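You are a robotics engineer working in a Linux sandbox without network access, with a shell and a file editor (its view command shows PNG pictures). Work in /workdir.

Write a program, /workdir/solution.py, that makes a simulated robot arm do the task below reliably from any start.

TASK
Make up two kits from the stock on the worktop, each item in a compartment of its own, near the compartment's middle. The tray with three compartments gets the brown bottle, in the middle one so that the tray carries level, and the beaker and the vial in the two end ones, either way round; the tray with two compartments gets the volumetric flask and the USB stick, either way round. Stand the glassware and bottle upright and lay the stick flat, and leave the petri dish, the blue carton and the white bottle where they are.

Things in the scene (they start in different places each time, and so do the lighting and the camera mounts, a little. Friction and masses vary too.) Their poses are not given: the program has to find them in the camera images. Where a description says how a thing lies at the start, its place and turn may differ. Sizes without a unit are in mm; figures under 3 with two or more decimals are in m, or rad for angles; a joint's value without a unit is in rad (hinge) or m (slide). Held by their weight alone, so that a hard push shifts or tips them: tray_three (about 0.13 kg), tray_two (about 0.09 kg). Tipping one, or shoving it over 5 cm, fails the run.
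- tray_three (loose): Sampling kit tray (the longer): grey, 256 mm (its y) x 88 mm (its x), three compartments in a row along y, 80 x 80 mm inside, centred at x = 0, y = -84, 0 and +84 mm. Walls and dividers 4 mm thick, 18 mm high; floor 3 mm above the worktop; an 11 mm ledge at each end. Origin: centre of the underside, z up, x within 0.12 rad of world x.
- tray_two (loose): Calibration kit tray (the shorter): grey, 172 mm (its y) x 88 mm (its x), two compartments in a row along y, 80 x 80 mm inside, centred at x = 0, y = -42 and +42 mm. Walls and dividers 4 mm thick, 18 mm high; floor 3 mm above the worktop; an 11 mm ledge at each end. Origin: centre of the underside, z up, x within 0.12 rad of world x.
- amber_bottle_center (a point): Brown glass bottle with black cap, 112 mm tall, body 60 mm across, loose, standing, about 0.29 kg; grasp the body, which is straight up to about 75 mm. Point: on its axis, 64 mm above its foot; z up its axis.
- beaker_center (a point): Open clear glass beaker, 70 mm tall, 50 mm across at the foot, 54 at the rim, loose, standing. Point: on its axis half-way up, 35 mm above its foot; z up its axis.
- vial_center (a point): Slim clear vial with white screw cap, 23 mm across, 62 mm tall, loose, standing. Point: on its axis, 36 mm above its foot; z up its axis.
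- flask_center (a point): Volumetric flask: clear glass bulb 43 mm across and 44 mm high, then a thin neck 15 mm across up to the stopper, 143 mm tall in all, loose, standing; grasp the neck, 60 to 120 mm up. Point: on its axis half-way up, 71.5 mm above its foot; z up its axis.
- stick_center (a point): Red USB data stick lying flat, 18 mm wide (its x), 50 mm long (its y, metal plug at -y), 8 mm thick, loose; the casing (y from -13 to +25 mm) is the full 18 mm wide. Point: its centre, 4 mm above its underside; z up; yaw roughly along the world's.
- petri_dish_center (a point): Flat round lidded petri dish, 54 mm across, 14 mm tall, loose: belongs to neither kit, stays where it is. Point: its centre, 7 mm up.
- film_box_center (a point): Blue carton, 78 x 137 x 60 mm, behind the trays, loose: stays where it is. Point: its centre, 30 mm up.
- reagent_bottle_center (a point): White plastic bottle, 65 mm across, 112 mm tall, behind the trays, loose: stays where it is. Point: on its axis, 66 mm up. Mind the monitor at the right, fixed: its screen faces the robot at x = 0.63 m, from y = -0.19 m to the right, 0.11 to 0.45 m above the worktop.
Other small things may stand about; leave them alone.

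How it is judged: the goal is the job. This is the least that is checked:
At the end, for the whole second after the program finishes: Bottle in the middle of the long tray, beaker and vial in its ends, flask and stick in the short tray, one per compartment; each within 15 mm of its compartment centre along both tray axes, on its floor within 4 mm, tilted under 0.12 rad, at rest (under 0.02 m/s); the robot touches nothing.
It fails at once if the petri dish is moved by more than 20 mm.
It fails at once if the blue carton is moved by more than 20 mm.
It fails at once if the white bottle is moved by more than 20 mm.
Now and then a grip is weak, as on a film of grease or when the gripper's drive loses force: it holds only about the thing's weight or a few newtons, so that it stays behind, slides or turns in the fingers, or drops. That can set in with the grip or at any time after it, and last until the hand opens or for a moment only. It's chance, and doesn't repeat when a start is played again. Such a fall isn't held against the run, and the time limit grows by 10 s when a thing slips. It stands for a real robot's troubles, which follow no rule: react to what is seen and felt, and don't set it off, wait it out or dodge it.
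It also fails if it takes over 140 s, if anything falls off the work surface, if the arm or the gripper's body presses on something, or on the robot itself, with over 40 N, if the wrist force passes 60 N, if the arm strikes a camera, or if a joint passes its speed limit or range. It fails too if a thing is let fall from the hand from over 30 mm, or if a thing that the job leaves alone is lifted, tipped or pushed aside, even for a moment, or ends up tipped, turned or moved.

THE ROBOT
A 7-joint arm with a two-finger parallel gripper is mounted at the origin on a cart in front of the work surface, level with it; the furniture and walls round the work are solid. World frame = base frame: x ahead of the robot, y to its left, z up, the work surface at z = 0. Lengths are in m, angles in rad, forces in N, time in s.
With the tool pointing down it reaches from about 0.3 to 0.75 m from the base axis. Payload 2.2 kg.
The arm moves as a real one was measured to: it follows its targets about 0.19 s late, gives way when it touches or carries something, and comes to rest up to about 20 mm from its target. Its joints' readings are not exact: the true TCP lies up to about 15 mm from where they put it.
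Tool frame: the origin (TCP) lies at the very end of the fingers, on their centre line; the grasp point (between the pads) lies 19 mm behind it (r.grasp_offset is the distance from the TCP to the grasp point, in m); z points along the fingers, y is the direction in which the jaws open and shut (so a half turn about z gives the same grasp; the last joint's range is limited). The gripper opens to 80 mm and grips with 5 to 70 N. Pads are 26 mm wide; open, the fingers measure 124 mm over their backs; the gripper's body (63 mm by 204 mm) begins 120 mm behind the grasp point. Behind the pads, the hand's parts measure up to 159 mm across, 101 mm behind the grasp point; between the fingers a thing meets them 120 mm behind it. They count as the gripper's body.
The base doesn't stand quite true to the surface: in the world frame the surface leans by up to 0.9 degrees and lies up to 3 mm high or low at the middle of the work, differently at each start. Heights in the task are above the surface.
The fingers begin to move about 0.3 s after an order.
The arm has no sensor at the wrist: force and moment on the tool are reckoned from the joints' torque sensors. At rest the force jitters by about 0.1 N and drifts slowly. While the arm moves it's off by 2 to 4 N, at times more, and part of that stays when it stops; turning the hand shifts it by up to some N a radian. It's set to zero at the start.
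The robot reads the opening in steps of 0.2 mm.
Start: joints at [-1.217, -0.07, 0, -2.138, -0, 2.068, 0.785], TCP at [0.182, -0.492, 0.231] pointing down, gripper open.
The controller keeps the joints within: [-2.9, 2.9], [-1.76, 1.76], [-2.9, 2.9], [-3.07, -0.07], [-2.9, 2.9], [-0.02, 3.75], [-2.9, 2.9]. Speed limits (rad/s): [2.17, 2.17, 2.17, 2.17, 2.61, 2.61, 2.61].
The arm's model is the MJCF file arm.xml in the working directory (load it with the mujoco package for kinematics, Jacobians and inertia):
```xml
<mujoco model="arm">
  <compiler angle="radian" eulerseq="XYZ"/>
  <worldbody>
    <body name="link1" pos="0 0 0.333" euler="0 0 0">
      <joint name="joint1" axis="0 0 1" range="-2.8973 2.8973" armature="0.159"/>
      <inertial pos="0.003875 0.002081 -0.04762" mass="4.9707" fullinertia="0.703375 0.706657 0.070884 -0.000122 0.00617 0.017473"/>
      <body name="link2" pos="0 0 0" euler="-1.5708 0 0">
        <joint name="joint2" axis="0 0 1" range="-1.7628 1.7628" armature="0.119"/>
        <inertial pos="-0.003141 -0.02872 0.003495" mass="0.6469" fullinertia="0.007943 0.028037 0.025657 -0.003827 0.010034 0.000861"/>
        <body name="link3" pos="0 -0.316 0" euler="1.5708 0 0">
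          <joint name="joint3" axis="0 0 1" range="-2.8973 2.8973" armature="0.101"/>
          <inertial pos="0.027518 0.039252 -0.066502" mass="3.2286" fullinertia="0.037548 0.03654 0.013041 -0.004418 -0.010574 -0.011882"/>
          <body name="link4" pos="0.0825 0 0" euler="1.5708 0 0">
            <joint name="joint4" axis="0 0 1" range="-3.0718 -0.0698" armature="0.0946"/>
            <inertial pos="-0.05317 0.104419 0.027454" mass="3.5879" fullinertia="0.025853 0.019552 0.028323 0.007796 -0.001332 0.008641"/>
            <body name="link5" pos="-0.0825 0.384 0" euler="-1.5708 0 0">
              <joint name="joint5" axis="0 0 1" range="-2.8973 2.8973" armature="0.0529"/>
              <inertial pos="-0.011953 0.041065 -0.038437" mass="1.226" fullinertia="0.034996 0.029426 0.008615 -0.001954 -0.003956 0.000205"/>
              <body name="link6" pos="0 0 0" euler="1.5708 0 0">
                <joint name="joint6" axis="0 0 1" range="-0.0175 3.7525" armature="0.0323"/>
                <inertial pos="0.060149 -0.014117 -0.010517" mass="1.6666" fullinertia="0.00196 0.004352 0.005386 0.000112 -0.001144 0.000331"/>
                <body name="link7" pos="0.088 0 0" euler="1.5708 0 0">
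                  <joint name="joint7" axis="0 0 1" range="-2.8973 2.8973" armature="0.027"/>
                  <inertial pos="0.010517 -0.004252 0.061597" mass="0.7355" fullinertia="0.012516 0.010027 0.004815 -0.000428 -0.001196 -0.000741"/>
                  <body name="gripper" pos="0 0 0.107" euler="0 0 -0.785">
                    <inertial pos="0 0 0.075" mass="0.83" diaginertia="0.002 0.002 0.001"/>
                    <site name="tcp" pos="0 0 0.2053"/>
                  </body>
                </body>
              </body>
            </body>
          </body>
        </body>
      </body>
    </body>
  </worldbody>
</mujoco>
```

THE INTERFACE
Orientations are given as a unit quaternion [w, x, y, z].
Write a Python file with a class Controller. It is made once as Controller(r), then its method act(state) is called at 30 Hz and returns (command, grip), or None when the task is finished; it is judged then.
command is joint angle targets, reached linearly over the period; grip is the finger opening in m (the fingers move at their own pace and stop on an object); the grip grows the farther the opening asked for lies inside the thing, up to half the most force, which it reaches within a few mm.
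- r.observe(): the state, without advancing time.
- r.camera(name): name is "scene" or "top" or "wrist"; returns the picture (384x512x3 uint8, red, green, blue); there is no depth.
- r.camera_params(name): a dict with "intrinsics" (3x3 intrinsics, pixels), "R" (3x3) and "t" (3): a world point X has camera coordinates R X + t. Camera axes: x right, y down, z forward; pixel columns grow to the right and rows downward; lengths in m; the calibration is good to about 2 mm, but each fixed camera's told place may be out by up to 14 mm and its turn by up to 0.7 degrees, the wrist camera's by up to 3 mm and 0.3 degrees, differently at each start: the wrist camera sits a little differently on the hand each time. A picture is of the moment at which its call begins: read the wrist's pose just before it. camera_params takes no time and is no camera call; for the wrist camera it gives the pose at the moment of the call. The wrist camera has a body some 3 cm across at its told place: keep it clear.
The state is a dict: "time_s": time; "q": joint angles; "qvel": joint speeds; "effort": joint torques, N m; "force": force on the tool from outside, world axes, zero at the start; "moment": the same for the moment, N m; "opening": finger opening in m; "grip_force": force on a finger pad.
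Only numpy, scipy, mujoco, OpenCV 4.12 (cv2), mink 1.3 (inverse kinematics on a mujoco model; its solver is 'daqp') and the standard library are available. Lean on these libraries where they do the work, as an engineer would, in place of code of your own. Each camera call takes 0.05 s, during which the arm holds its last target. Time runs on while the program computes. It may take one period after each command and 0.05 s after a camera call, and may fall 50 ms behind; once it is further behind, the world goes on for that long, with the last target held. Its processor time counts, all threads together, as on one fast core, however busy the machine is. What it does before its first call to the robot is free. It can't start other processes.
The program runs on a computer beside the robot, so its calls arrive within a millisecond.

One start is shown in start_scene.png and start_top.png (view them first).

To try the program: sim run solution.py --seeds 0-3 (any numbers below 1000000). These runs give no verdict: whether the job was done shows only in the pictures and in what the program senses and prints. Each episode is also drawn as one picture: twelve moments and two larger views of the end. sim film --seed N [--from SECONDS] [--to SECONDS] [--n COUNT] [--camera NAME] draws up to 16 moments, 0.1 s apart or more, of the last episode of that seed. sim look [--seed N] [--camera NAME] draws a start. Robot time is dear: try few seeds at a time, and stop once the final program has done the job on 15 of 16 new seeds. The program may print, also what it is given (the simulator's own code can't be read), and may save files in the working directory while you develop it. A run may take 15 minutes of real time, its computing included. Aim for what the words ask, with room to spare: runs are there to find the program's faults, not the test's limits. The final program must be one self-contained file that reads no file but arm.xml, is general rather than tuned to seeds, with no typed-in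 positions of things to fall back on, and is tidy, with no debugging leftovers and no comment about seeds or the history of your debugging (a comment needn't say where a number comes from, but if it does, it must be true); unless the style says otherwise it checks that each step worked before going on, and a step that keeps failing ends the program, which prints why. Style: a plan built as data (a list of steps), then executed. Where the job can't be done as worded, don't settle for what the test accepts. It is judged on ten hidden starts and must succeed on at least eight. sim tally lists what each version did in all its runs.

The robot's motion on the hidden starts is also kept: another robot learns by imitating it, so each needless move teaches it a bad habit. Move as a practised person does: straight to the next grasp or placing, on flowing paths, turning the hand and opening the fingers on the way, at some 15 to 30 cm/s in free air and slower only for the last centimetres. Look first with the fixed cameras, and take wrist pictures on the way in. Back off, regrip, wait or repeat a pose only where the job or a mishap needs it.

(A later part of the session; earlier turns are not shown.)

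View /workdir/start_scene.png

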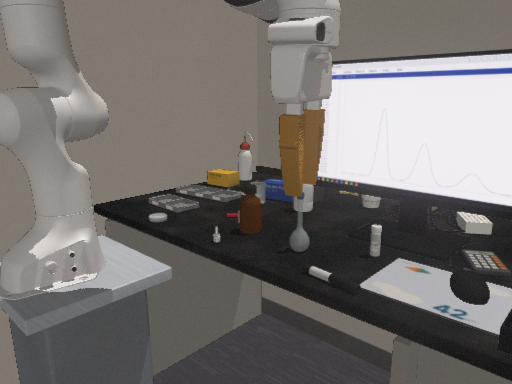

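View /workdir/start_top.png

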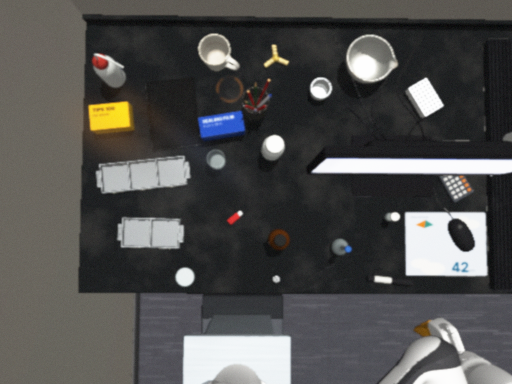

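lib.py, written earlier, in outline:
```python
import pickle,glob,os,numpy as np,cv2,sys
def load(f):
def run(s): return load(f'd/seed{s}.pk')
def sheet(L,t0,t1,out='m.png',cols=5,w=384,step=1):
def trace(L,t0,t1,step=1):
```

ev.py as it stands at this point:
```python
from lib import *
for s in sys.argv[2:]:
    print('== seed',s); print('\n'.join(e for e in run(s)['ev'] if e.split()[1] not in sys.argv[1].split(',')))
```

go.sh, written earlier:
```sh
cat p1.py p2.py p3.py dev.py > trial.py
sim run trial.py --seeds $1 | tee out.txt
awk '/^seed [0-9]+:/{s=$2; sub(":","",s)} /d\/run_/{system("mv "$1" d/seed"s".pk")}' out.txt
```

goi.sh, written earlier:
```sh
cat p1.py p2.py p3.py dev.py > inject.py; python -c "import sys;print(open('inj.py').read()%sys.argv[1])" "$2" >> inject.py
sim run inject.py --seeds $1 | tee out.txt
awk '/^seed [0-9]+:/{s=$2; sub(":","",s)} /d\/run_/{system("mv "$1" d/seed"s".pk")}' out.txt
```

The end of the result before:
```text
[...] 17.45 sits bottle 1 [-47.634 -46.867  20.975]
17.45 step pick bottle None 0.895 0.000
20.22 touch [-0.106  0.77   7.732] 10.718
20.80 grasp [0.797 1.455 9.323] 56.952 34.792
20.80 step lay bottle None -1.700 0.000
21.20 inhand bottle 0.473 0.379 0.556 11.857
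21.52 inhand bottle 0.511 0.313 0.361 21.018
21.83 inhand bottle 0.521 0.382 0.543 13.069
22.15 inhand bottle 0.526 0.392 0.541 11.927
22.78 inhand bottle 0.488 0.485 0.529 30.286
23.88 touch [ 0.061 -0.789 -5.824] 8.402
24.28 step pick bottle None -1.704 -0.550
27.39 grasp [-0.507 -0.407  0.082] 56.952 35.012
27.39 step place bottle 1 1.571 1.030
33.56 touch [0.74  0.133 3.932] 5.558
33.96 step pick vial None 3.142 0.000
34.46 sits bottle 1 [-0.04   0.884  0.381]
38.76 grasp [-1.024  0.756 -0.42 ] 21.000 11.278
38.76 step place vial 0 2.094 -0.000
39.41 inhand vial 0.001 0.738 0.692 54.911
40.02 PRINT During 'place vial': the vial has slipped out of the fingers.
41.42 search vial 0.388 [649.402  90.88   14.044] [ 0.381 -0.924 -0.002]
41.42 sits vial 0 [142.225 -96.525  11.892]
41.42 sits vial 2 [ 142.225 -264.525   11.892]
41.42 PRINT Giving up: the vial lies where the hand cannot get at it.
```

```bash
cd /workdir; cp d/seed202.pk d/i202.pk; cp d/seed3.pk d/i3.pk; python -c "
from lib import *
big([(202,t) for t in (8.5,11.2,16.3,21,22.7,25.6)]+[(3,t) for t in (17.4,39.1,39.4,39.7,41.4,50)],4,.95)
trace(run(3),38.7,40.1,3)"|cut -c1-100; python ev.py fit 202 3 | grep least | tail -22
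```

View /workdir/m.png

```text
38.79 [692.8  17.3  26.1] err [-1.   0.6 -0.4] [ 1.  0. -2.] F [-0.1 -3.9 -2.1] op 19.3 gf 35.0 trim
38.89 [693.1  17.1  26.5] err [-0.6  0.5 -0.1] [ 1. -0. -2.] F [-0.8 -3.9 -2.3] op 19.3 gf 35.0 trim
38.99 [694.1  17.   29.7] err [ 0.3  0.4 -0.6] [ 1. -2. -2.] F [ 0.9 -2.7 -3.5] op 19.3 gf 35.0 trim
39.09 [695.  17.  38.] err [ 1.2  0.4 -1.1] [ 1. -2. -2.] F [-1.3 -3.8 -4.3] op 19.3 gf 35.0 trim [-
39.24 [690.   22.   57.9] err [ 2.1 -0.3 -1.6] [ 1. -3. -2.] F [ 2.5 -4.3 -2.3] op 24.5 gf 0.0 trim 
39.34 [674.3  37.   68.9] err [ 3.9 -2.4 -0.1] [ 1. -1.  6.] F [ 1.1 -2.5 -3.1] op 25.0 gf 0.0 trim 
39.49 [651.   59.9  75.6] err [ 5.8 -3.4  1.1] [ 1. -1.  8.] F [-0.7 -1.6 -1.8] op 25.0 gf 0.0 trim 
39.59 [645.5  63.7  75. ] err [ 1.6 -0.6  0.4] [ 1.  1. -7.] F [-0.1 -3.6 -0.6] op 24.7 gf 0.0 trim 
39.69 [639.3  65.   74.1] err [-1.3  0.7 -0.4] [ 1.  3. -4.] F [ 0.6 -2.3 -1.7] op 17.3 gf 0.0 trim 
39.79 [630.   65.3  73. ] err [-1.7  1.1 -0.5] [ 1.  2. -2.] F [-1.1 -2.8 -2.1] op 7.6 gf 0.0 trim [
39.89 [616.3  64.9  69.3] err [-1.1  0.7 -0.6] [ 1.  1. -1.] F [ 0.2 -1.5  0.4] op 1.0 gf 0.0 trim [
39.99 [599.5  64.3  58.9] err [1.6 0.1 1.3] [1. 1. 1.] F [-3.6 -3.  -2.2] op 0.5 gf 0.0 trim [  0  -
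40.09 [592.6  63.9  51.2] err [ 0.7 -0.4  0.8] [1. 0. 2.] F [-0.6 -2.3 -3.3] op 0.5 gf 0.0 trim [  1
0.17 least beaker 1.286
0.17 least vial 1.058
0.17 least flask 0.000
0.17 least stick 2.224
8.62 least bottle 137.668
13.98 least bottle 3.070
13.98 least beaker 1.286
13.98 least vial 1.058
13.98 least flask 0.000
13.98 least stick 2.226
25.67 least bottle 204.833
0.22 least bottle 0.360
0.22 least beaker 1.285
0.22 least vial 1.920
0.22 least flask 0.000
0.22 least stick 17.233
17.45 least bottle 104.797
24.28 least bottle 3.038
24.28 least vial 1.900
24.28 least flask 0.000
24.28 least stick 17.220
41.42 least vial 105.453
```

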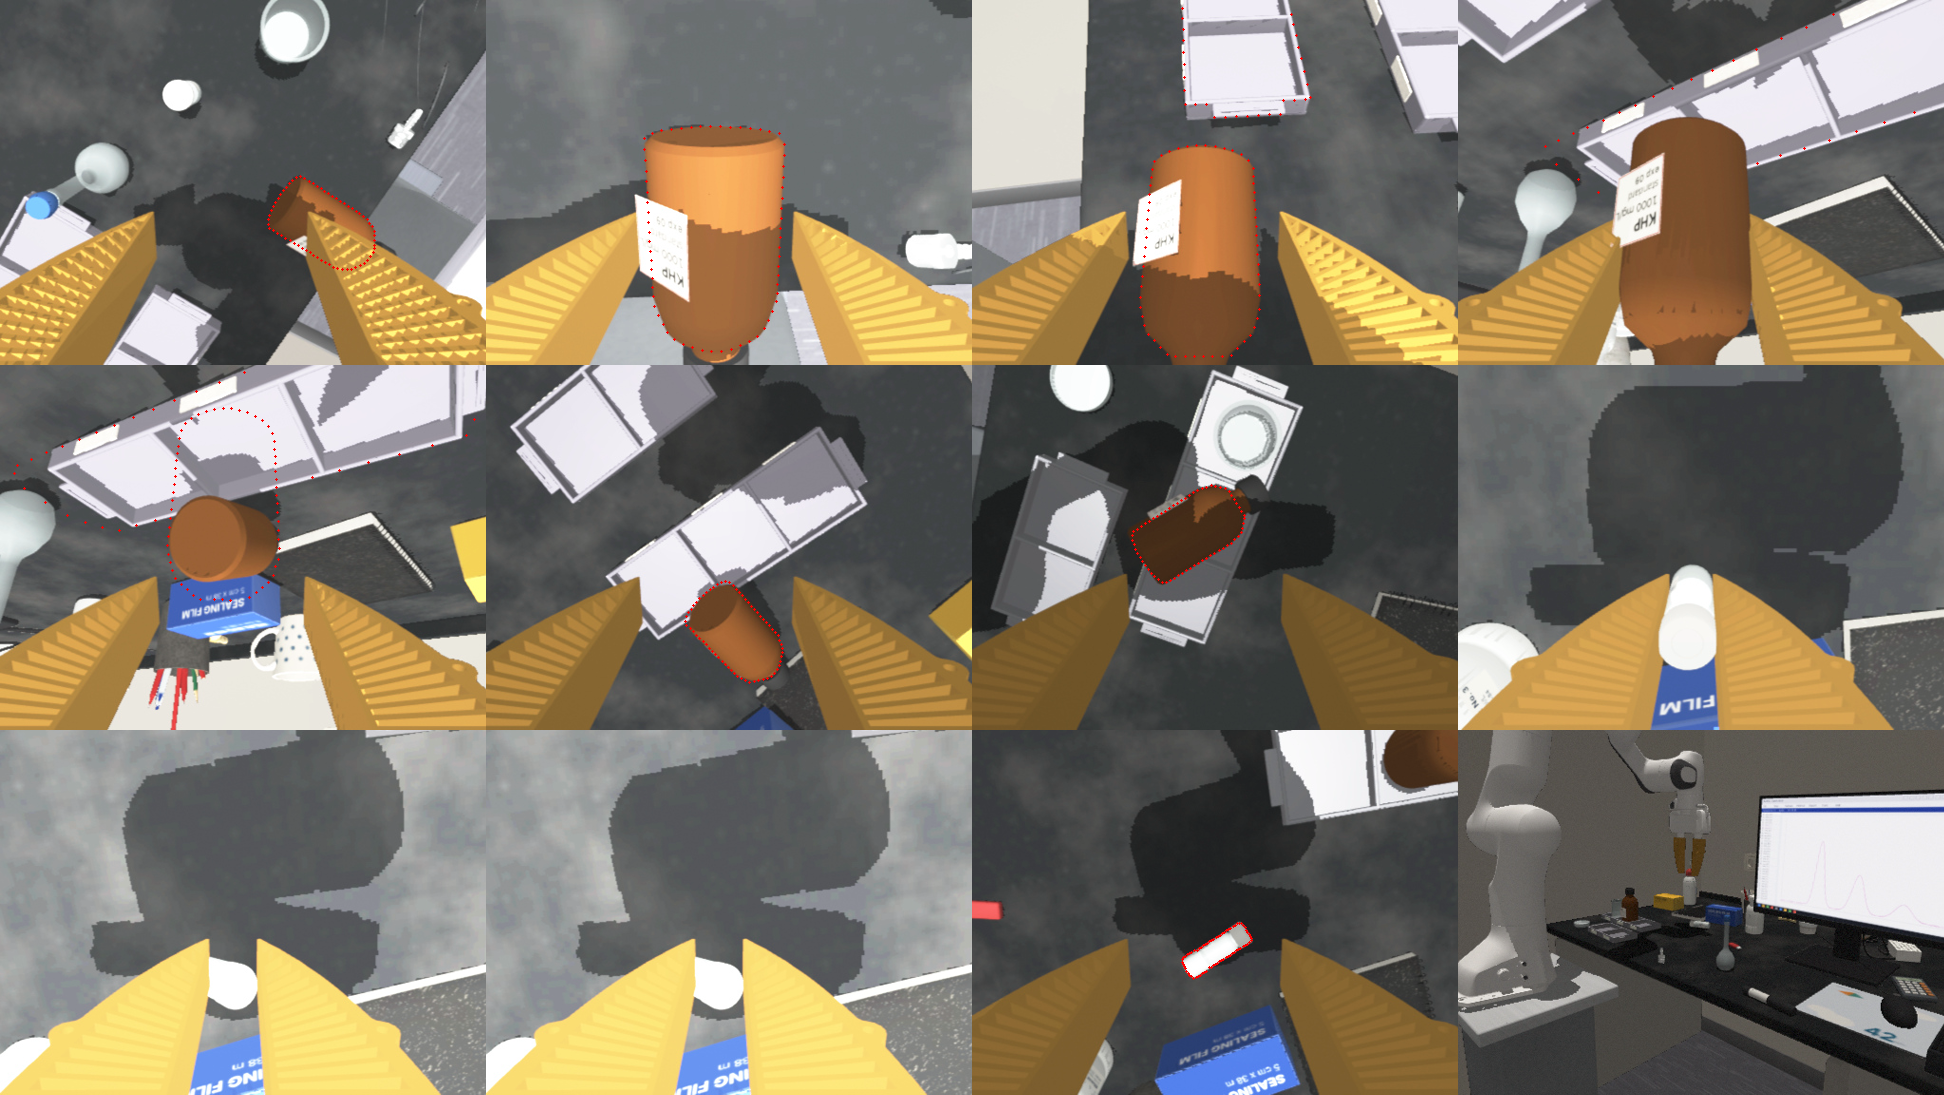

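```bash
cd /workdir && wc -l p1.py p2.py p3.py && cat p1.py
```

```bash
cd /workdir && cat p2.py
```

```bash
cd /workdir && cat p3.py; cat go.sh goi.sh
```

```text
  520 p1.py
  500 p2.py
  428 p3.py
 1448 total
"""Makes up two lab kits: finds the stock, plans a list of steps, executes and checks them.

The top camera gives the layout. Wrist pictures taken on the way refine it by fitting the
things' known outlines, which also cancels the errors of the arm's joint readings.
"""
import itertools
from collections import Counter, deque
from dataclasses import dataclass, field

import cv2
import mink
import mujoco
import numpy as np
from scipy.ndimage import gaussian_filter1d
from scipy.spatial.transform import Rotation

UP = np.array([0.0, 0.0, 1.0])


class StepFailed(Exception):
    """A check on the named thing did not pass."""

    def __init__(self, name, reason):
        super().__init__(f"the {name} {reason}")
        self.name = name


class Slipping(StepFailed):
    """The thing is still between the fingers, but they do not hold it firmly."""


# ---------------------------------------------------------------- geometry

def turn(rotvec):
    return Rotation.from_rotvec(rotvec).as_matrix()


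def rotvec(R):
    return Rotation.from_matrix(R).as_rotvec()


def yaw_of(R):
    return np.arctan2(R[1, 0], R[0, 0])


def wrap(angle):
    return (angle + np.pi) % (2 * np.pi) - np.pi


def smoothstep(x):
    x = np.clip(x, 0.0, 1.0)
    return x * x * (3 - 2 * x)


def lathe(*profile, n=32):
    """Points on the rings (radius, height), given in mm."""
    a = np.linspace(0, 2 * np.pi, n, endpoint=False)
    return np.vstack([np.c_[r * np.cos(a), r * np.sin(a), np.full(n, z)] for r, z in profile]) / 1e3


def grid(xs, ys, zs):
    """All combinations of the coordinates, given in mm."""
    return np.array(list(itertools.product(xs, ys, zs)), float) / 1e3


# ---------------------------------------------------------------- the things

# Weights of red, green and blue under which a part stands out from what is behind it.
LIGHT, AMBER, RED, BLUE = np.float32([[1 / 3] * 3, [1, 0, -1], [1, -1, 0], [-1, 0, 1]])


@dataclass
class Part:
    """A convex piece. Its outline shows 'anywhere', only 'on' the other parts or only 'off' them."""
    points: np.ndarray
    colour: np.ndarray
    shows: str = "anywhere"


@dataclass
class Shape:
    """A thing's build, with the origin in the middle of its underside."""
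    parts: list
    skin: np.ndarray            # surface points, for keeping clear of it
    radius: float
    height: float
    width: float = 0.0          # between the pads
    hold: tuple = (0, 0, 0)     # the point that the pads take
    slots: tuple = ()           # y of a tray's compartments


def tray_shape(slots):
    half = 42 * len(slots) + 2
    walls = np.linspace(2 - half, half - 2, len(slots) + 1)
    skin = np.vstack([grid((-42, 42), np.arange(2 - half, half, 14), [TRAY_RIM]),
                      grid(np.arange(-28, 29, 14), [-half - 11, *walls, half + 11], [TRAY_RIM])])
    return Shape([Part(grid((-44, 44), (-half, half), [TRAY_RIM]), LIGHT, "off"),
                  Part(grid((-25, 25), (-half - 11, half + 11), [TRAY_RIM - 1]), LIGHT, "off")],
                 skin, half / 1e3, TRAY_RIM / 1e3, slots=slots)


def plain_round(radius, height):
    return Shape([Part(lathe((radius, 0), (radius, height)), LIGHT)],
                 lathe((radius, height / 2), (radius, height), n=12), radius / 1e3, height / 1e3)


TRAY_RIM = 18       # mm
TRAY_FLOOR = 0.003
# Profiles as measured in wrist pictures: with their caps, bottle and vial are taller than described.
SHAPES = {
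    "bottle": Shape([Part(lathe((30, 0), (30, 77), (26, 89), (15, 99)), AMBER),
                     Part(lathe((17, 108), (17, 128)), BLUE, "on")],
                    lathe((30, 0), (30, 28), (30, 56), (29, 84), (17, 108), (17, 128), n=12),
                    0.030, 0.128, 0.060, (0, 0, 0.055)),
    "beaker": Shape([Part(lathe((23, 0), (25, 67)), LIGHT, "off"),
                     Part(lathe((27, 68), (27, 70)), LIGHT)],
                    lathe((25, 0), (25, 24), (26, 47), (27, 70), n=12), 0.027, 0.070, 0.052, (0, 0, 0.047)),
    "vial": Shape([Part(lathe((10, 0), (11.4, 2), (11.4, 52), (9.5, 56)), LIGHT, "off"),
                   Part(lathe((12.4, 57), (12.4, 71.5)), LIGHT, "off")],
                  lathe((12, 0), (12, 24), (12, 48), (12, 72), n=8), 0.012, 0.072, 0.023, (0, 0, 0.047)),
    "flask": Shape([Part(lathe((15, 0), (22, 9), (24.8, 21), (23.5, 30), (18, 41), (9, 53)), LIGHT, "off"),
                    Part(lathe((7, 53), (7, 127)), LIGHT, "off"),
                    Part(lathe((8.8, 129), (8.8, 142)), BLUE)],
                   lathe((15, 0), (25, 22), (16, 44), (8, 70), (8, 95), (8, 120), (9, 143), n=8),
                   0.024, 0.143, 0.015, (0, 0, 0.089)),
    "stick": Shape([Part(grid((-8.9, 8.9), (-12.5, 24.6), (0.5, 7)), RED),
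                    Part(grid((-6.2, 6.2), (-25, -12.5), (2, 6)), LIGHT, "off")],
                   grid((-9, 9), (-25, -8, 8, 25), (0, 8)), 0.026, 0.008, 0.018, (0, 0.004, 0.004)),
    "long tray": tray_shape((-0.084, 0.0, 0.084)),
    "short tray": tray_shape((-0.042, 0.042)),
    "petri dish": plain_round(27, 14),
    "white bottle": plain_round(33, 132),
    "carton": Shape([Part(grid((-39, 39), (-68, 68), (0, 60)), BLUE)],
                    grid(np.linspace(-39, 39, 4), np.linspace(-68, 68, 9), [60]), 0.079, 0.060),
}
ITEMS = ("bottle", "beaker", "vial", "flask", "stick")
CLEAR_GLASS = ("beaker", "vial", "flask")
TRAYS = ("long tray", "short tray")
MONITOR = grid([622], np.arange(-185, -560, -25), np.arange(110, 460, 34))
REACH = (0.25, 0.76)
BEYOND_REACH = grid([770], np.arange(-150, 480, 35), (60, 120, 180))     # not surveyed, so taken to be occupied


@dataclass(eq=False)
class Thing:
    name: str
    shape: Shape
    p: np.ndarray
    R: np.ndarray = field(default_factory=lambda: np.eye(3))
    cov: np.ndarray = None          # of shift and turn, in world axes
    seen_from: np.ndarray = None    # the wrist camera's place when it last saw the thing

    def world(self, points):
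        return np.asarray(points) @ self.R.T + self.p

    def at(self, p, R=None):
        return Thing(self.name, self.shape, p, self.R if R is None else R)

    def carried(self, p, R):
        """A thing posed in the tool frame, taken into the world by the hand's pose."""
        return self.at(p + R @ self.p, R @ self.R)

    @property
    def middle(self):
        return self.world(self.shape.height / 2 * UP)

    @property
    def footing(self):
        """The point under its middle, as low as its lowest part."""
        return np.append(self.middle[:2], self.world(self.shape.skin)[:, 2].min())

    @property
    def toppled(self):
        return self.R[2, 2] < 0.6

    @property
    def heading(self):
        """Which way the thing lies; None if it looks the same from all sides."""
        if self.toppled:
            return np.arctan2(self.R[1, 2], self.R[0, 2])
        return yaw_of(self.R) if self.name in ("stick", *TRAYS) else None


def spread(xy, z, yaw=1e-4, tilt=1e-4):
    return np.diag(np.square([xy, xy, z, tilt, tilt, yaw]))


# ---------------------------------------------------------------- vision

class View:
    """A picture with its camera's geometry."""

    def __init__(self, params, picture):
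        self.K, self.R, self.t = (np.array(params[k]) for k in ("intrinsics", "R", "t"))
        self.image = cv2.GaussianBlur(picture.astype(np.float32), (0, 0), 0.7)

    @property
    def eye(self):
        return -self.R.T @ self.t

    def project(self, points):
        h = (points @ self.R.T + self.t) @ self.K.T
        return h[..., :2] / np.maximum(h[..., 2:], 0.01)

    def jacobian(self, points):
        """Pixel motion per metre of world motion, for each point."""
        M = self.K @ self.R
        depth = np.maximum(points @ self.R[2] + self.t[2], 0.01)
        return (M[:2] - self.project(points)[:, :, None] * M[2]) / depth[:, None, None]

    def on_plane(self, pixels, z):
        pixels = np.asarray(pixels, float)
        rays = np.concatenate([pixels, np.ones_like(pixels[..., :1])], -1) @ (np.linalg.inv(self.K).T @ self.R)
        return self.eye + rays * (z - self.eye[2]) / rays[..., 2:]

    def sample(self, pixels, colours):
        """The picture at pixels[i, j], weighted by colours[i]."""
        rgb = cv2.remap(self.image, pixels.astype(np.float32), None, cv2.INTER_LINEAR,
                        borderMode=cv2.BORDER_REPLICATE)
        return (rgb @ colours[:, :, None])[..., 0]

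    def cover(self, bodies, grow):
        """Mask of the pixels that the convex bodies cover, grown by some pixels."""
        mask = np.zeros(self.image.shape[:2], np.uint8)
        for points in bodies:
            hull = cv2.convexHull(np.clip(self.project(points), -4e3, 4e3).round().astype(np.int32))
            cv2.fillConvexPoly(mask, hull, 1)
            cv2.polylines(mask, [hull], True, 1, 2 * grow)
        return mask


def bodies_of(things):
    return [t.world(part.points) for t in things for part in t.shape.parts]


@dataclass
class Outline:
    points: np.ndarray      # in the world
    pixels: np.ndarray
    normals: np.ndarray     # outward, in the picture
    colours: np.ndarray
    share: float            # how much of the whole outline this is


def outline(view, thing, hidden=None, count=90):
    """Samples along the edges that the thing should show in the view."""
    hulls = []
    for points in bodies_of([thing]):
        pixels = view.project(points)
        ring = cv2.convexHull(pixels.astype(np.float32), returnPoints=False)[:, 0]
        ring = np.append(ring, ring[0])
        sides = np.diff(pixels[ring], axis=0)
        lengths = np.hypot(*sides.T) + 1e-9
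        normals = sides[:, ::-1] * [1, -1] / lengths[:, None]
        hulls.append((points[ring], np.append(0, np.cumsum(lengths)), normals,
                      (normals * pixels[ring[:-1]]).sum(1), np.linalg.norm(points.mean(0) - view.eye)))
    spacing = sum(hull[1][-1] for hull in hulls) / count
    found = []
    for part, (ring, arc, normals, _, distance) in zip(thing.shape.parts, hulls):
        s = np.arange(spacing / 2, arc[-1], spacing)
        points = np.stack([np.interp(s, arc, c) for c in ring.T], 1)
        pixels = view.project(points)
        keep = np.ones(len(s), bool)
        for other, (_, _, walls, offsets, other_distance) in zip(thing.shape.parts, hulls):
            if other is not part:
                outside = (pixels @ walls.T - offsets).max(1)
                if part.shows == "on":
                    keep &= outside < -3
                if part.shows == "off":
                    keep &= outside > 0
                if other_distance < distance:
                    keep &= outside > 1
        found.append((points[keep], pixels[keep], normals[np.searchsorted(arc, s[keep]) - 1],
                      np.tile(part.colour, (keep.sum(), 1))))
    points, pixels, normals, colours = map(np.vstack, zip(*found))
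    keep = ((pixels > 4) & (pixels < np.array(view.image.shape[1::-1]) - 5)).all(1)
    if hidden is not None:
        keep[keep] = hidden[pixels[keep, 1].astype(int), pixels[keep, 0].astype(int)] == 0
    return Outline(points[keep], pixels[keep], normals[keep], colours[keep], keep.sum() / max(len(keep), 1))


def shifts_within(radius, step):
    line = np.arange(-round(radius / step), round(radius / step) + 1) * step
    x, y = np.meshgrid(line, line)
    return np.stack([x, y, 0 * x], -1)[np.hypot(x, y) <= radius]


def match(view, edge, shifts, slack=2.0):
    """For each shift of an outline in the world, how well it meets edges in the picture (at most 1)."""
    pixels = edge.pixels[:, None] + shifts @ view.jacobian(edge.points).transpose(0, 2, 1)
    inside, outside, beyond = (view.sample(pixels + offset * edge.normals[:, None], edge.colours)
                               for offset in (-slack, slack, slack + 3))
    contrast = np.nan_to_num(inside - np.maximum(outside, (outside + beyond) / 2))
    return (contrast / (np.abs(contrast) + 15)).mean(0)


def fit(view, prior, cov, shift=0.0, hidden=None, reaches=(6, 3, 3)):
    """Draws the thing's outline, starting `shift` from the prior, onto the picture's edges.

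    Returns the thing at its new pose and the share of its visible outline that lies on edges.
    """
    state = np.zeros(7)     # shift, turn, and the pixels by which bright things look too big
    state[:3] = shift
    prior_info = np.zeros((7, 7))
    prior_info[:6, :6], prior_info[6, 6] = np.linalg.inv(cov), 2.0
    thing = prior.at(prior.p + shift)
    for reach in reaches:
        edge = outline(view, thing, hidden)
        if len(edge.points) < 12:
            return prior, 0.0
        steps = np.arange(-reach - 1, reach + 1.1, 0.25)
        profile = view.sample(edge.pixels[:, None] + steps[:, None] * edge.normals[:, None], edge.colours)
        drop, steps = np.nan_to_num(profile[:, :-8] - profile[:, 8:]), steps[4:-4]
        peak = (drop >= np.roll(drop, 1, 1)) & (drop >= np.roll(drop, -1, 1)) & (drop > 7)
        peak[:, [0, -1]] = False
        error = steps[(peak * np.sqrt(np.abs(drop)) / (1 + (steps / reach) ** 2)).argmax(1)]
        pull = np.einsum("ni,nij->nj", edge.normals, view.jacobian(edge.points))
        J = np.c_[pull, np.cross(edge.points - thing.p, pull), np.ones(len(pull))]
        change = np.zeros(7)
        for scale in (reach, 1.5, 0.8):
            weight = peak.any(1) * 0.25 / (1 + ((error - J @ change) / scale) ** 2) ** 2
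            info = prior_info + J.T @ (J * weight[:, None])
            change = np.linalg.solve(info, J.T @ (weight * error) - prior_info @ np.append(state[:6], 0))
        state[:6] += change[:6]
        thing = prior.at(prior.p + state[:3], turn(state[3:6]) @ prior.R)
    thing.cov = np.linalg.inv(info)[:6, :6]
    return thing, np.mean(peak.any(1) & (np.abs(error - J @ change) < 1.5))


def locate(view, prior, cov, radius, depth, hidden=None):
    """Like fit, after a search up to `radius` to the side and `depth` along the line of sight."""
    edge = outline(view, prior, hidden, 70)
    if len(edge.points) < 10:
        return prior, 0.0
    sight = (prior.middle - view.eye) / np.linalg.norm(prior.middle - view.eye)
    shift = np.zeros(3)
    for across, along, step, slack in ((radius, depth, 0.002, 2.0), (0.002, 0.006, 0.0007, 1.0)):
        depths = np.arange(-along, along + 1e-6, 2 * step)
        shifts = shift + (shifts_within(across, step) + depths[:, None, None] * sight).reshape(-1, 3)
        shift = shifts[(match(view, edge, shifts, slack) - 100 * (shifts ** 2).sum(1)).argmax()]
    return fit(view, prior, cov, shift, hidden, (3, 2))


def moved_in_hand(view, held, R, hidden):
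    """The held thing at its new pose if the wrist view shows that it has slid or turned, else None."""
    def score(thing, mask=hidden):
        edge = outline(view, thing, mask)
        return match(view, edge, np.zeros((1, 3)))[0] if len(edge.points) > 7 else 0.0

    axes = np.kron(np.eye(2), R)
    cov = axes @ np.diag(np.square([0.003, 0.001, 0.004, 0.01, 0.04, 0.01])) @ axes.T
    # A slip moves both ends of the thing, so one end seen in its place is enough to rule it out.
    unmoved = fit(view, held, cov, hidden=hidden, reaches=(5, 2))[0]
    lower = np.arange(len(hidden))[:, None] > outline(view, held).pixels[:, 1].mean()
    steady = max(score(unmoved, hidden | half) for half in (lower, ~lower))
    if steady > 0.55:
        return None
    pivot = held.world(held.shape.hold)
    shifts = grid(np.arange(-8, 8.1, 1), [0], np.arange(-6, 6, 2)) @ R.T
    trials = []
    for tilt, slide in itertools.product(np.arange(-3, 4) * 0.14,
                                         np.arange(0, held.shape.height - held.shape.hold[2] + 0.02, 0.012)):
        swing = turn(tilt * R[:, 1])
        guess = held.at(pivot + swing @ (held.p - slide * held.R[:, 2] - pivot), swing @ held.R)
        edge = outline(view, guess, hidden, 60)
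        if edge.share > 0.15:
            scores = match(view, edge, shifts)
            trials.append((scores.max(), guess.at(guess.p + shifts[scores.argmax()])))
    seen, quality = fit(view, max(trials, key=lambda t: t[0], default=(0, held))[1], cov, hidden=hidden)
    moved = np.linalg.norm(seen.world(seen.shape.skin) - held.world(held.shape.skin), axis=1).max()
    LOG("inhand", held.name, steady, score(seen), quality, moved * 1e3)
    return seen if moved > 0.01 and quality > 0.8 and score(seen) > 0.69 else None


def resting_poses(name):
    """The ways in which an item can come to rest, each with its middle over the origin."""
    shape = SHAPES[name]
    yaws = turn(np.outer(np.arange(24) * np.pi / 12, UP))
    on_side = turn([0, np.pi / 2 + (0.12 if name == "flask" else 0.0), 0])
    for R in yaws if name == "stick" else [np.eye(3), *(yaws @ on_side)]:
        thing = Thing(name, shape, np.zeros(3), R)
        yield thing.at(-thing.footing)


def search(view, name, centre):
    """A stray item near the centre, standing or lying, or None."""
    shifts = shifts_within(0.043, 0.004)
    trials = []
    for rest, offset in itertools.product(resting_poses(name), shifts_within(0.14, 0.06)):
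        guess = rest.at(rest.p + centre + offset)
        edge = outline(view, guess, count=36)
        if edge.share > 0.7:
            scores = match(view, edge, shifts, 3.0)
            trials.append((scores.max(), guess.at(guess.p + shifts[scores.argmax()])))
    trials.sort(key=lambda trial: -trial[0])
    guesses = [guess for _, guess in trials[:8]] + [guess for _, guess in trials[8:] if not guess.toppled][:4]
    guesses += [g.at(g.p + 2 * (g.middle - g.p) * [1, 1, 0], turn(np.pi * UP) @ g.R) for g in guesses if g.toppled]
    found = []
    for guess in guesses:
        cov = spread(0.01, 0.008, 1e-4 if guess.heading is None else 0.2, 0.05 if guess.toppled else 1e-4)
        seen, quality = fit(view, locate(view, guess, cov, 0.01, 0.012)[0], cov)
        edge = outline(view, seen, count=200)
        if edge.share > 0.7:
            needed = 0.42 if name in CLEAR_GLASS else 0.2       # the trays' edges can mimic part of a glass
            found.append((quality * match(view, edge, np.zeros((1, 3)), 0.8)[0] - needed, seen))
    score, seen = max(found, key=lambda trial: trial[0], default=(0, None))
    if seen: LOG("search", name, score, seen.p * 1e3, seen.R[:, 2], draw=(view, seen, None))
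    return seen if score > 0 else None


def in_reach(points, beyond=0.0):
    return (points[..., 0] > REACH[0]) & (np.hypot(points[..., 0], points[..., 1]) < REACH[1] + beyond)


def blobs(mask, least):
    """The pixels (column, row) of each connected patch of at least `least` pixels."""
    n, labels, stats, _ = cv2.connectedComponentsWithStats(mask.astype(np.uint8), connectivity=4)
    return [np.argwhere(labels[y:y + h, x:x + w] == i)[:, ::-1] + (x, y)
            for i, (x, y, w, h, area) in enumerate(stats) if i and area >= least]


def extent(pixels):
    """Width and length of a patch, from its second moments."""
    return 4 * np.sqrt(np.linalg.eigvalsh(np.cov(pixels.T)) + 1 / 12)


def best_match(view, name, places, shifts, yaws=(0.0,), bonus=None):
    """The named thing where it fits the view best, among the places, shifts and yaws."""
    trials = []
    for (i, place), yaw in itertools.product(enumerate(places), yaws):
        thing = Thing(name, SHAPES[name], place * [1, 1, 0], turn(yaw * UP))
        edge = outline(view, thing, count=36)
        if edge.share > 0.5:
            scores = match(view, edge, shifts)
            thing.p = thing.p + shifts[scores.argmax()]
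            trials.append((scores.max() + (bonus(thing, i) if bonus else 0), scores.max(), thing))
    _, score, thing = max(trials, key=lambda trial: trial[0], default=(0, 0, None))
    DBG(name, sorted([round(float(t[0]), 2) for t in trials])[::-1][:2], score)
    if score < 0.3:
        raise StepFailed(name, "is not to be seen in the top camera's picture")
    return fit(view, thing, spread(0.005, 1e-4, 0.15 if len(yaws) > 1 else 1e-4), reaches=(2, 2))[0]


def odd_thing(name, points, width, length):
    """An unknown small thing (sizes in mm): a compact one may stand tall, a long one may have dark ends."""
    if length < 2 * width:
        return Thing(name, plain_round(length / 2, 45), points.mean(0))
    along = np.linalg.eigh(np.cov(points[:, :2].T))[1][:, 1]
    skin = grid(np.linspace(-length, length, 9), (-width / 2, width / 2), [width])
    return Thing(name, Shape([Part(skin, LIGHT)], skin, length / 1e3, width / 1e3), points.mean(0),
                 turn(np.arctan2(along[1], along[0]) * UP))


def left_wall(view):
    """The wall that rises just beyond the dark worktop's left end."""
    xs, ys = np.arange(300, 1000, 20), np.arange(200, 660, 2)
    pixels = view.project(grid(xs, ys, [0])).reshape(len(xs), len(ys), 2)
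    profile = np.log(view.sample(pixels, np.tile(LIGHT, (len(xs), 1))) + 10)
    y = ys[4:-4][np.quantile(profile[:, 8:] - profile[:, :-8], 0.35, axis=0).argmax()]
    DBG("wall", [y], y)
    skin = grid(np.arange(120, 860, 35), [0], np.arange(40, 460, 50))
    return Thing("wall", Shape([], skin, 0, 0), np.array([0, y / 1e3 + 0.018, 0]))


def survey(view):
    """Everything that stands in and near the arm's reach, from the top camera's picture."""
    rows, columns = view.image.shape[:2]
    ground = view.on_plane(np.stack(np.meshgrid(np.arange(columns), np.arange(rows)), -1), 0.0)
    pixel = view.eye[2] / view.K[0, 0]
    free = in_reach(ground, 0.1) & (view.cover([np.vstack([MONITOR, MONITOR + [0.3, -0.3, 0]])], 6) == 0)
    red, green, blue = cv2.split(view.image)
    grey = view.image @ LIGHT
    near = shifts_within(0.012, 0.002)
    things = {"wall": left_wall(view)}

    def add(thing):
        things[thing.name] = thing
        free[view.cover(bodies_of([thing]), 2) > 0] = False

    def centres(patches, z):
        return [view.on_plane(patch.mean(0), z) for patch in patches]

    # Colourless things are told apart by the size of their silhouette and by their brightness.
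    raised = grey - cv2.morphologyEx(cv2.medianBlur(grey, 5), cv2.MORPH_OPEN, np.ones((35, 35), np.uint8))
    pale = blobs((raised > 32) & (raised > 0.45 * cv2.dilate(raised, np.ones((5, 5), np.uint8))), 12)

    def unclaimed():
        return [b for b in pale if len(b) < 1200 and free[b[:, 1], b[:, 0]].mean() > 0.7]

    def add_pale(name, whiteness, beyond=-0.04):
        patches = [b for b in unclaimed() if in_reach(view.on_plane(b.mean(0), 0.0), beyond)]

        def likeness(thing, i):
            silhouette = cv2.findNonZero(view.cover(bodies_of([thing]), 0))[:, 0]
            width, length = np.log(extent(patches[i]) / extent(silhouette))
            misfit = abs(width) + abs(length) + 2 * abs(width - length)
            return whiteness * np.quantile(grey[patches[i][:, 1], patches[i][:, 0]], 0.6) / 255 - misfit

        add(best_match(view, name, centres(patches, 0.6 * SHAPES[name].height), near, bonus=likeness))

    cartons = blobs(in_reach(ground, 0.25) & (blue > 1.8 * red + 20), 250)
    add(best_match(view, "carton", centres(cartons, 0.05), near, np.arange(-0.6, 0.61, 0.15)))
    add_pale("petri dish", 1.0)
    add_pale("white bottle", 1.0, 0.07)
    free &= in_reach(ground, -0.04)
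    for name in TRAYS:
        room = cv2.erode(free.astype(np.uint8), np.ones((15, 15), np.uint8))[::2, ::2] > 0
        places = ground[::2, ::2][room]
        add(best_match(view, name, [places.mean(0)], places - places.mean(0), (-0.1, 0.0, 0.1)))
    reds = blobs(free & (red > 1.8 * green + 20) & (green - blue < 0.12 * (red - blue)), 30)
    add(best_match(view, "stick", centres(reds, 0.008), near, np.arange(-12, 12) * np.pi / 12))
    browns = blobs(free & (red > 1.3 * green + 4) & (red > 1.6 * blue + 6), 30)
    add(best_match(view, "bottle", centres(browns, 0.06), shifts_within(0.026, 0.002)))
    add(best_match(view, "flask", centres(blobs(free & (blue > 1.4 * red + 25), 8), 0.14), near))
    add_pale("beaker", 0.0)
    add_pale("vial", 0.4)
    for i, patch in enumerate(unclaimed()):
        if pixel * extent(patch)[1] < 0.07:
            add(odd_thing(f"odd thing {i}", view.on_plane(patch, 0.0), *1e3 * pixel * extent(patch)))
    return things
```

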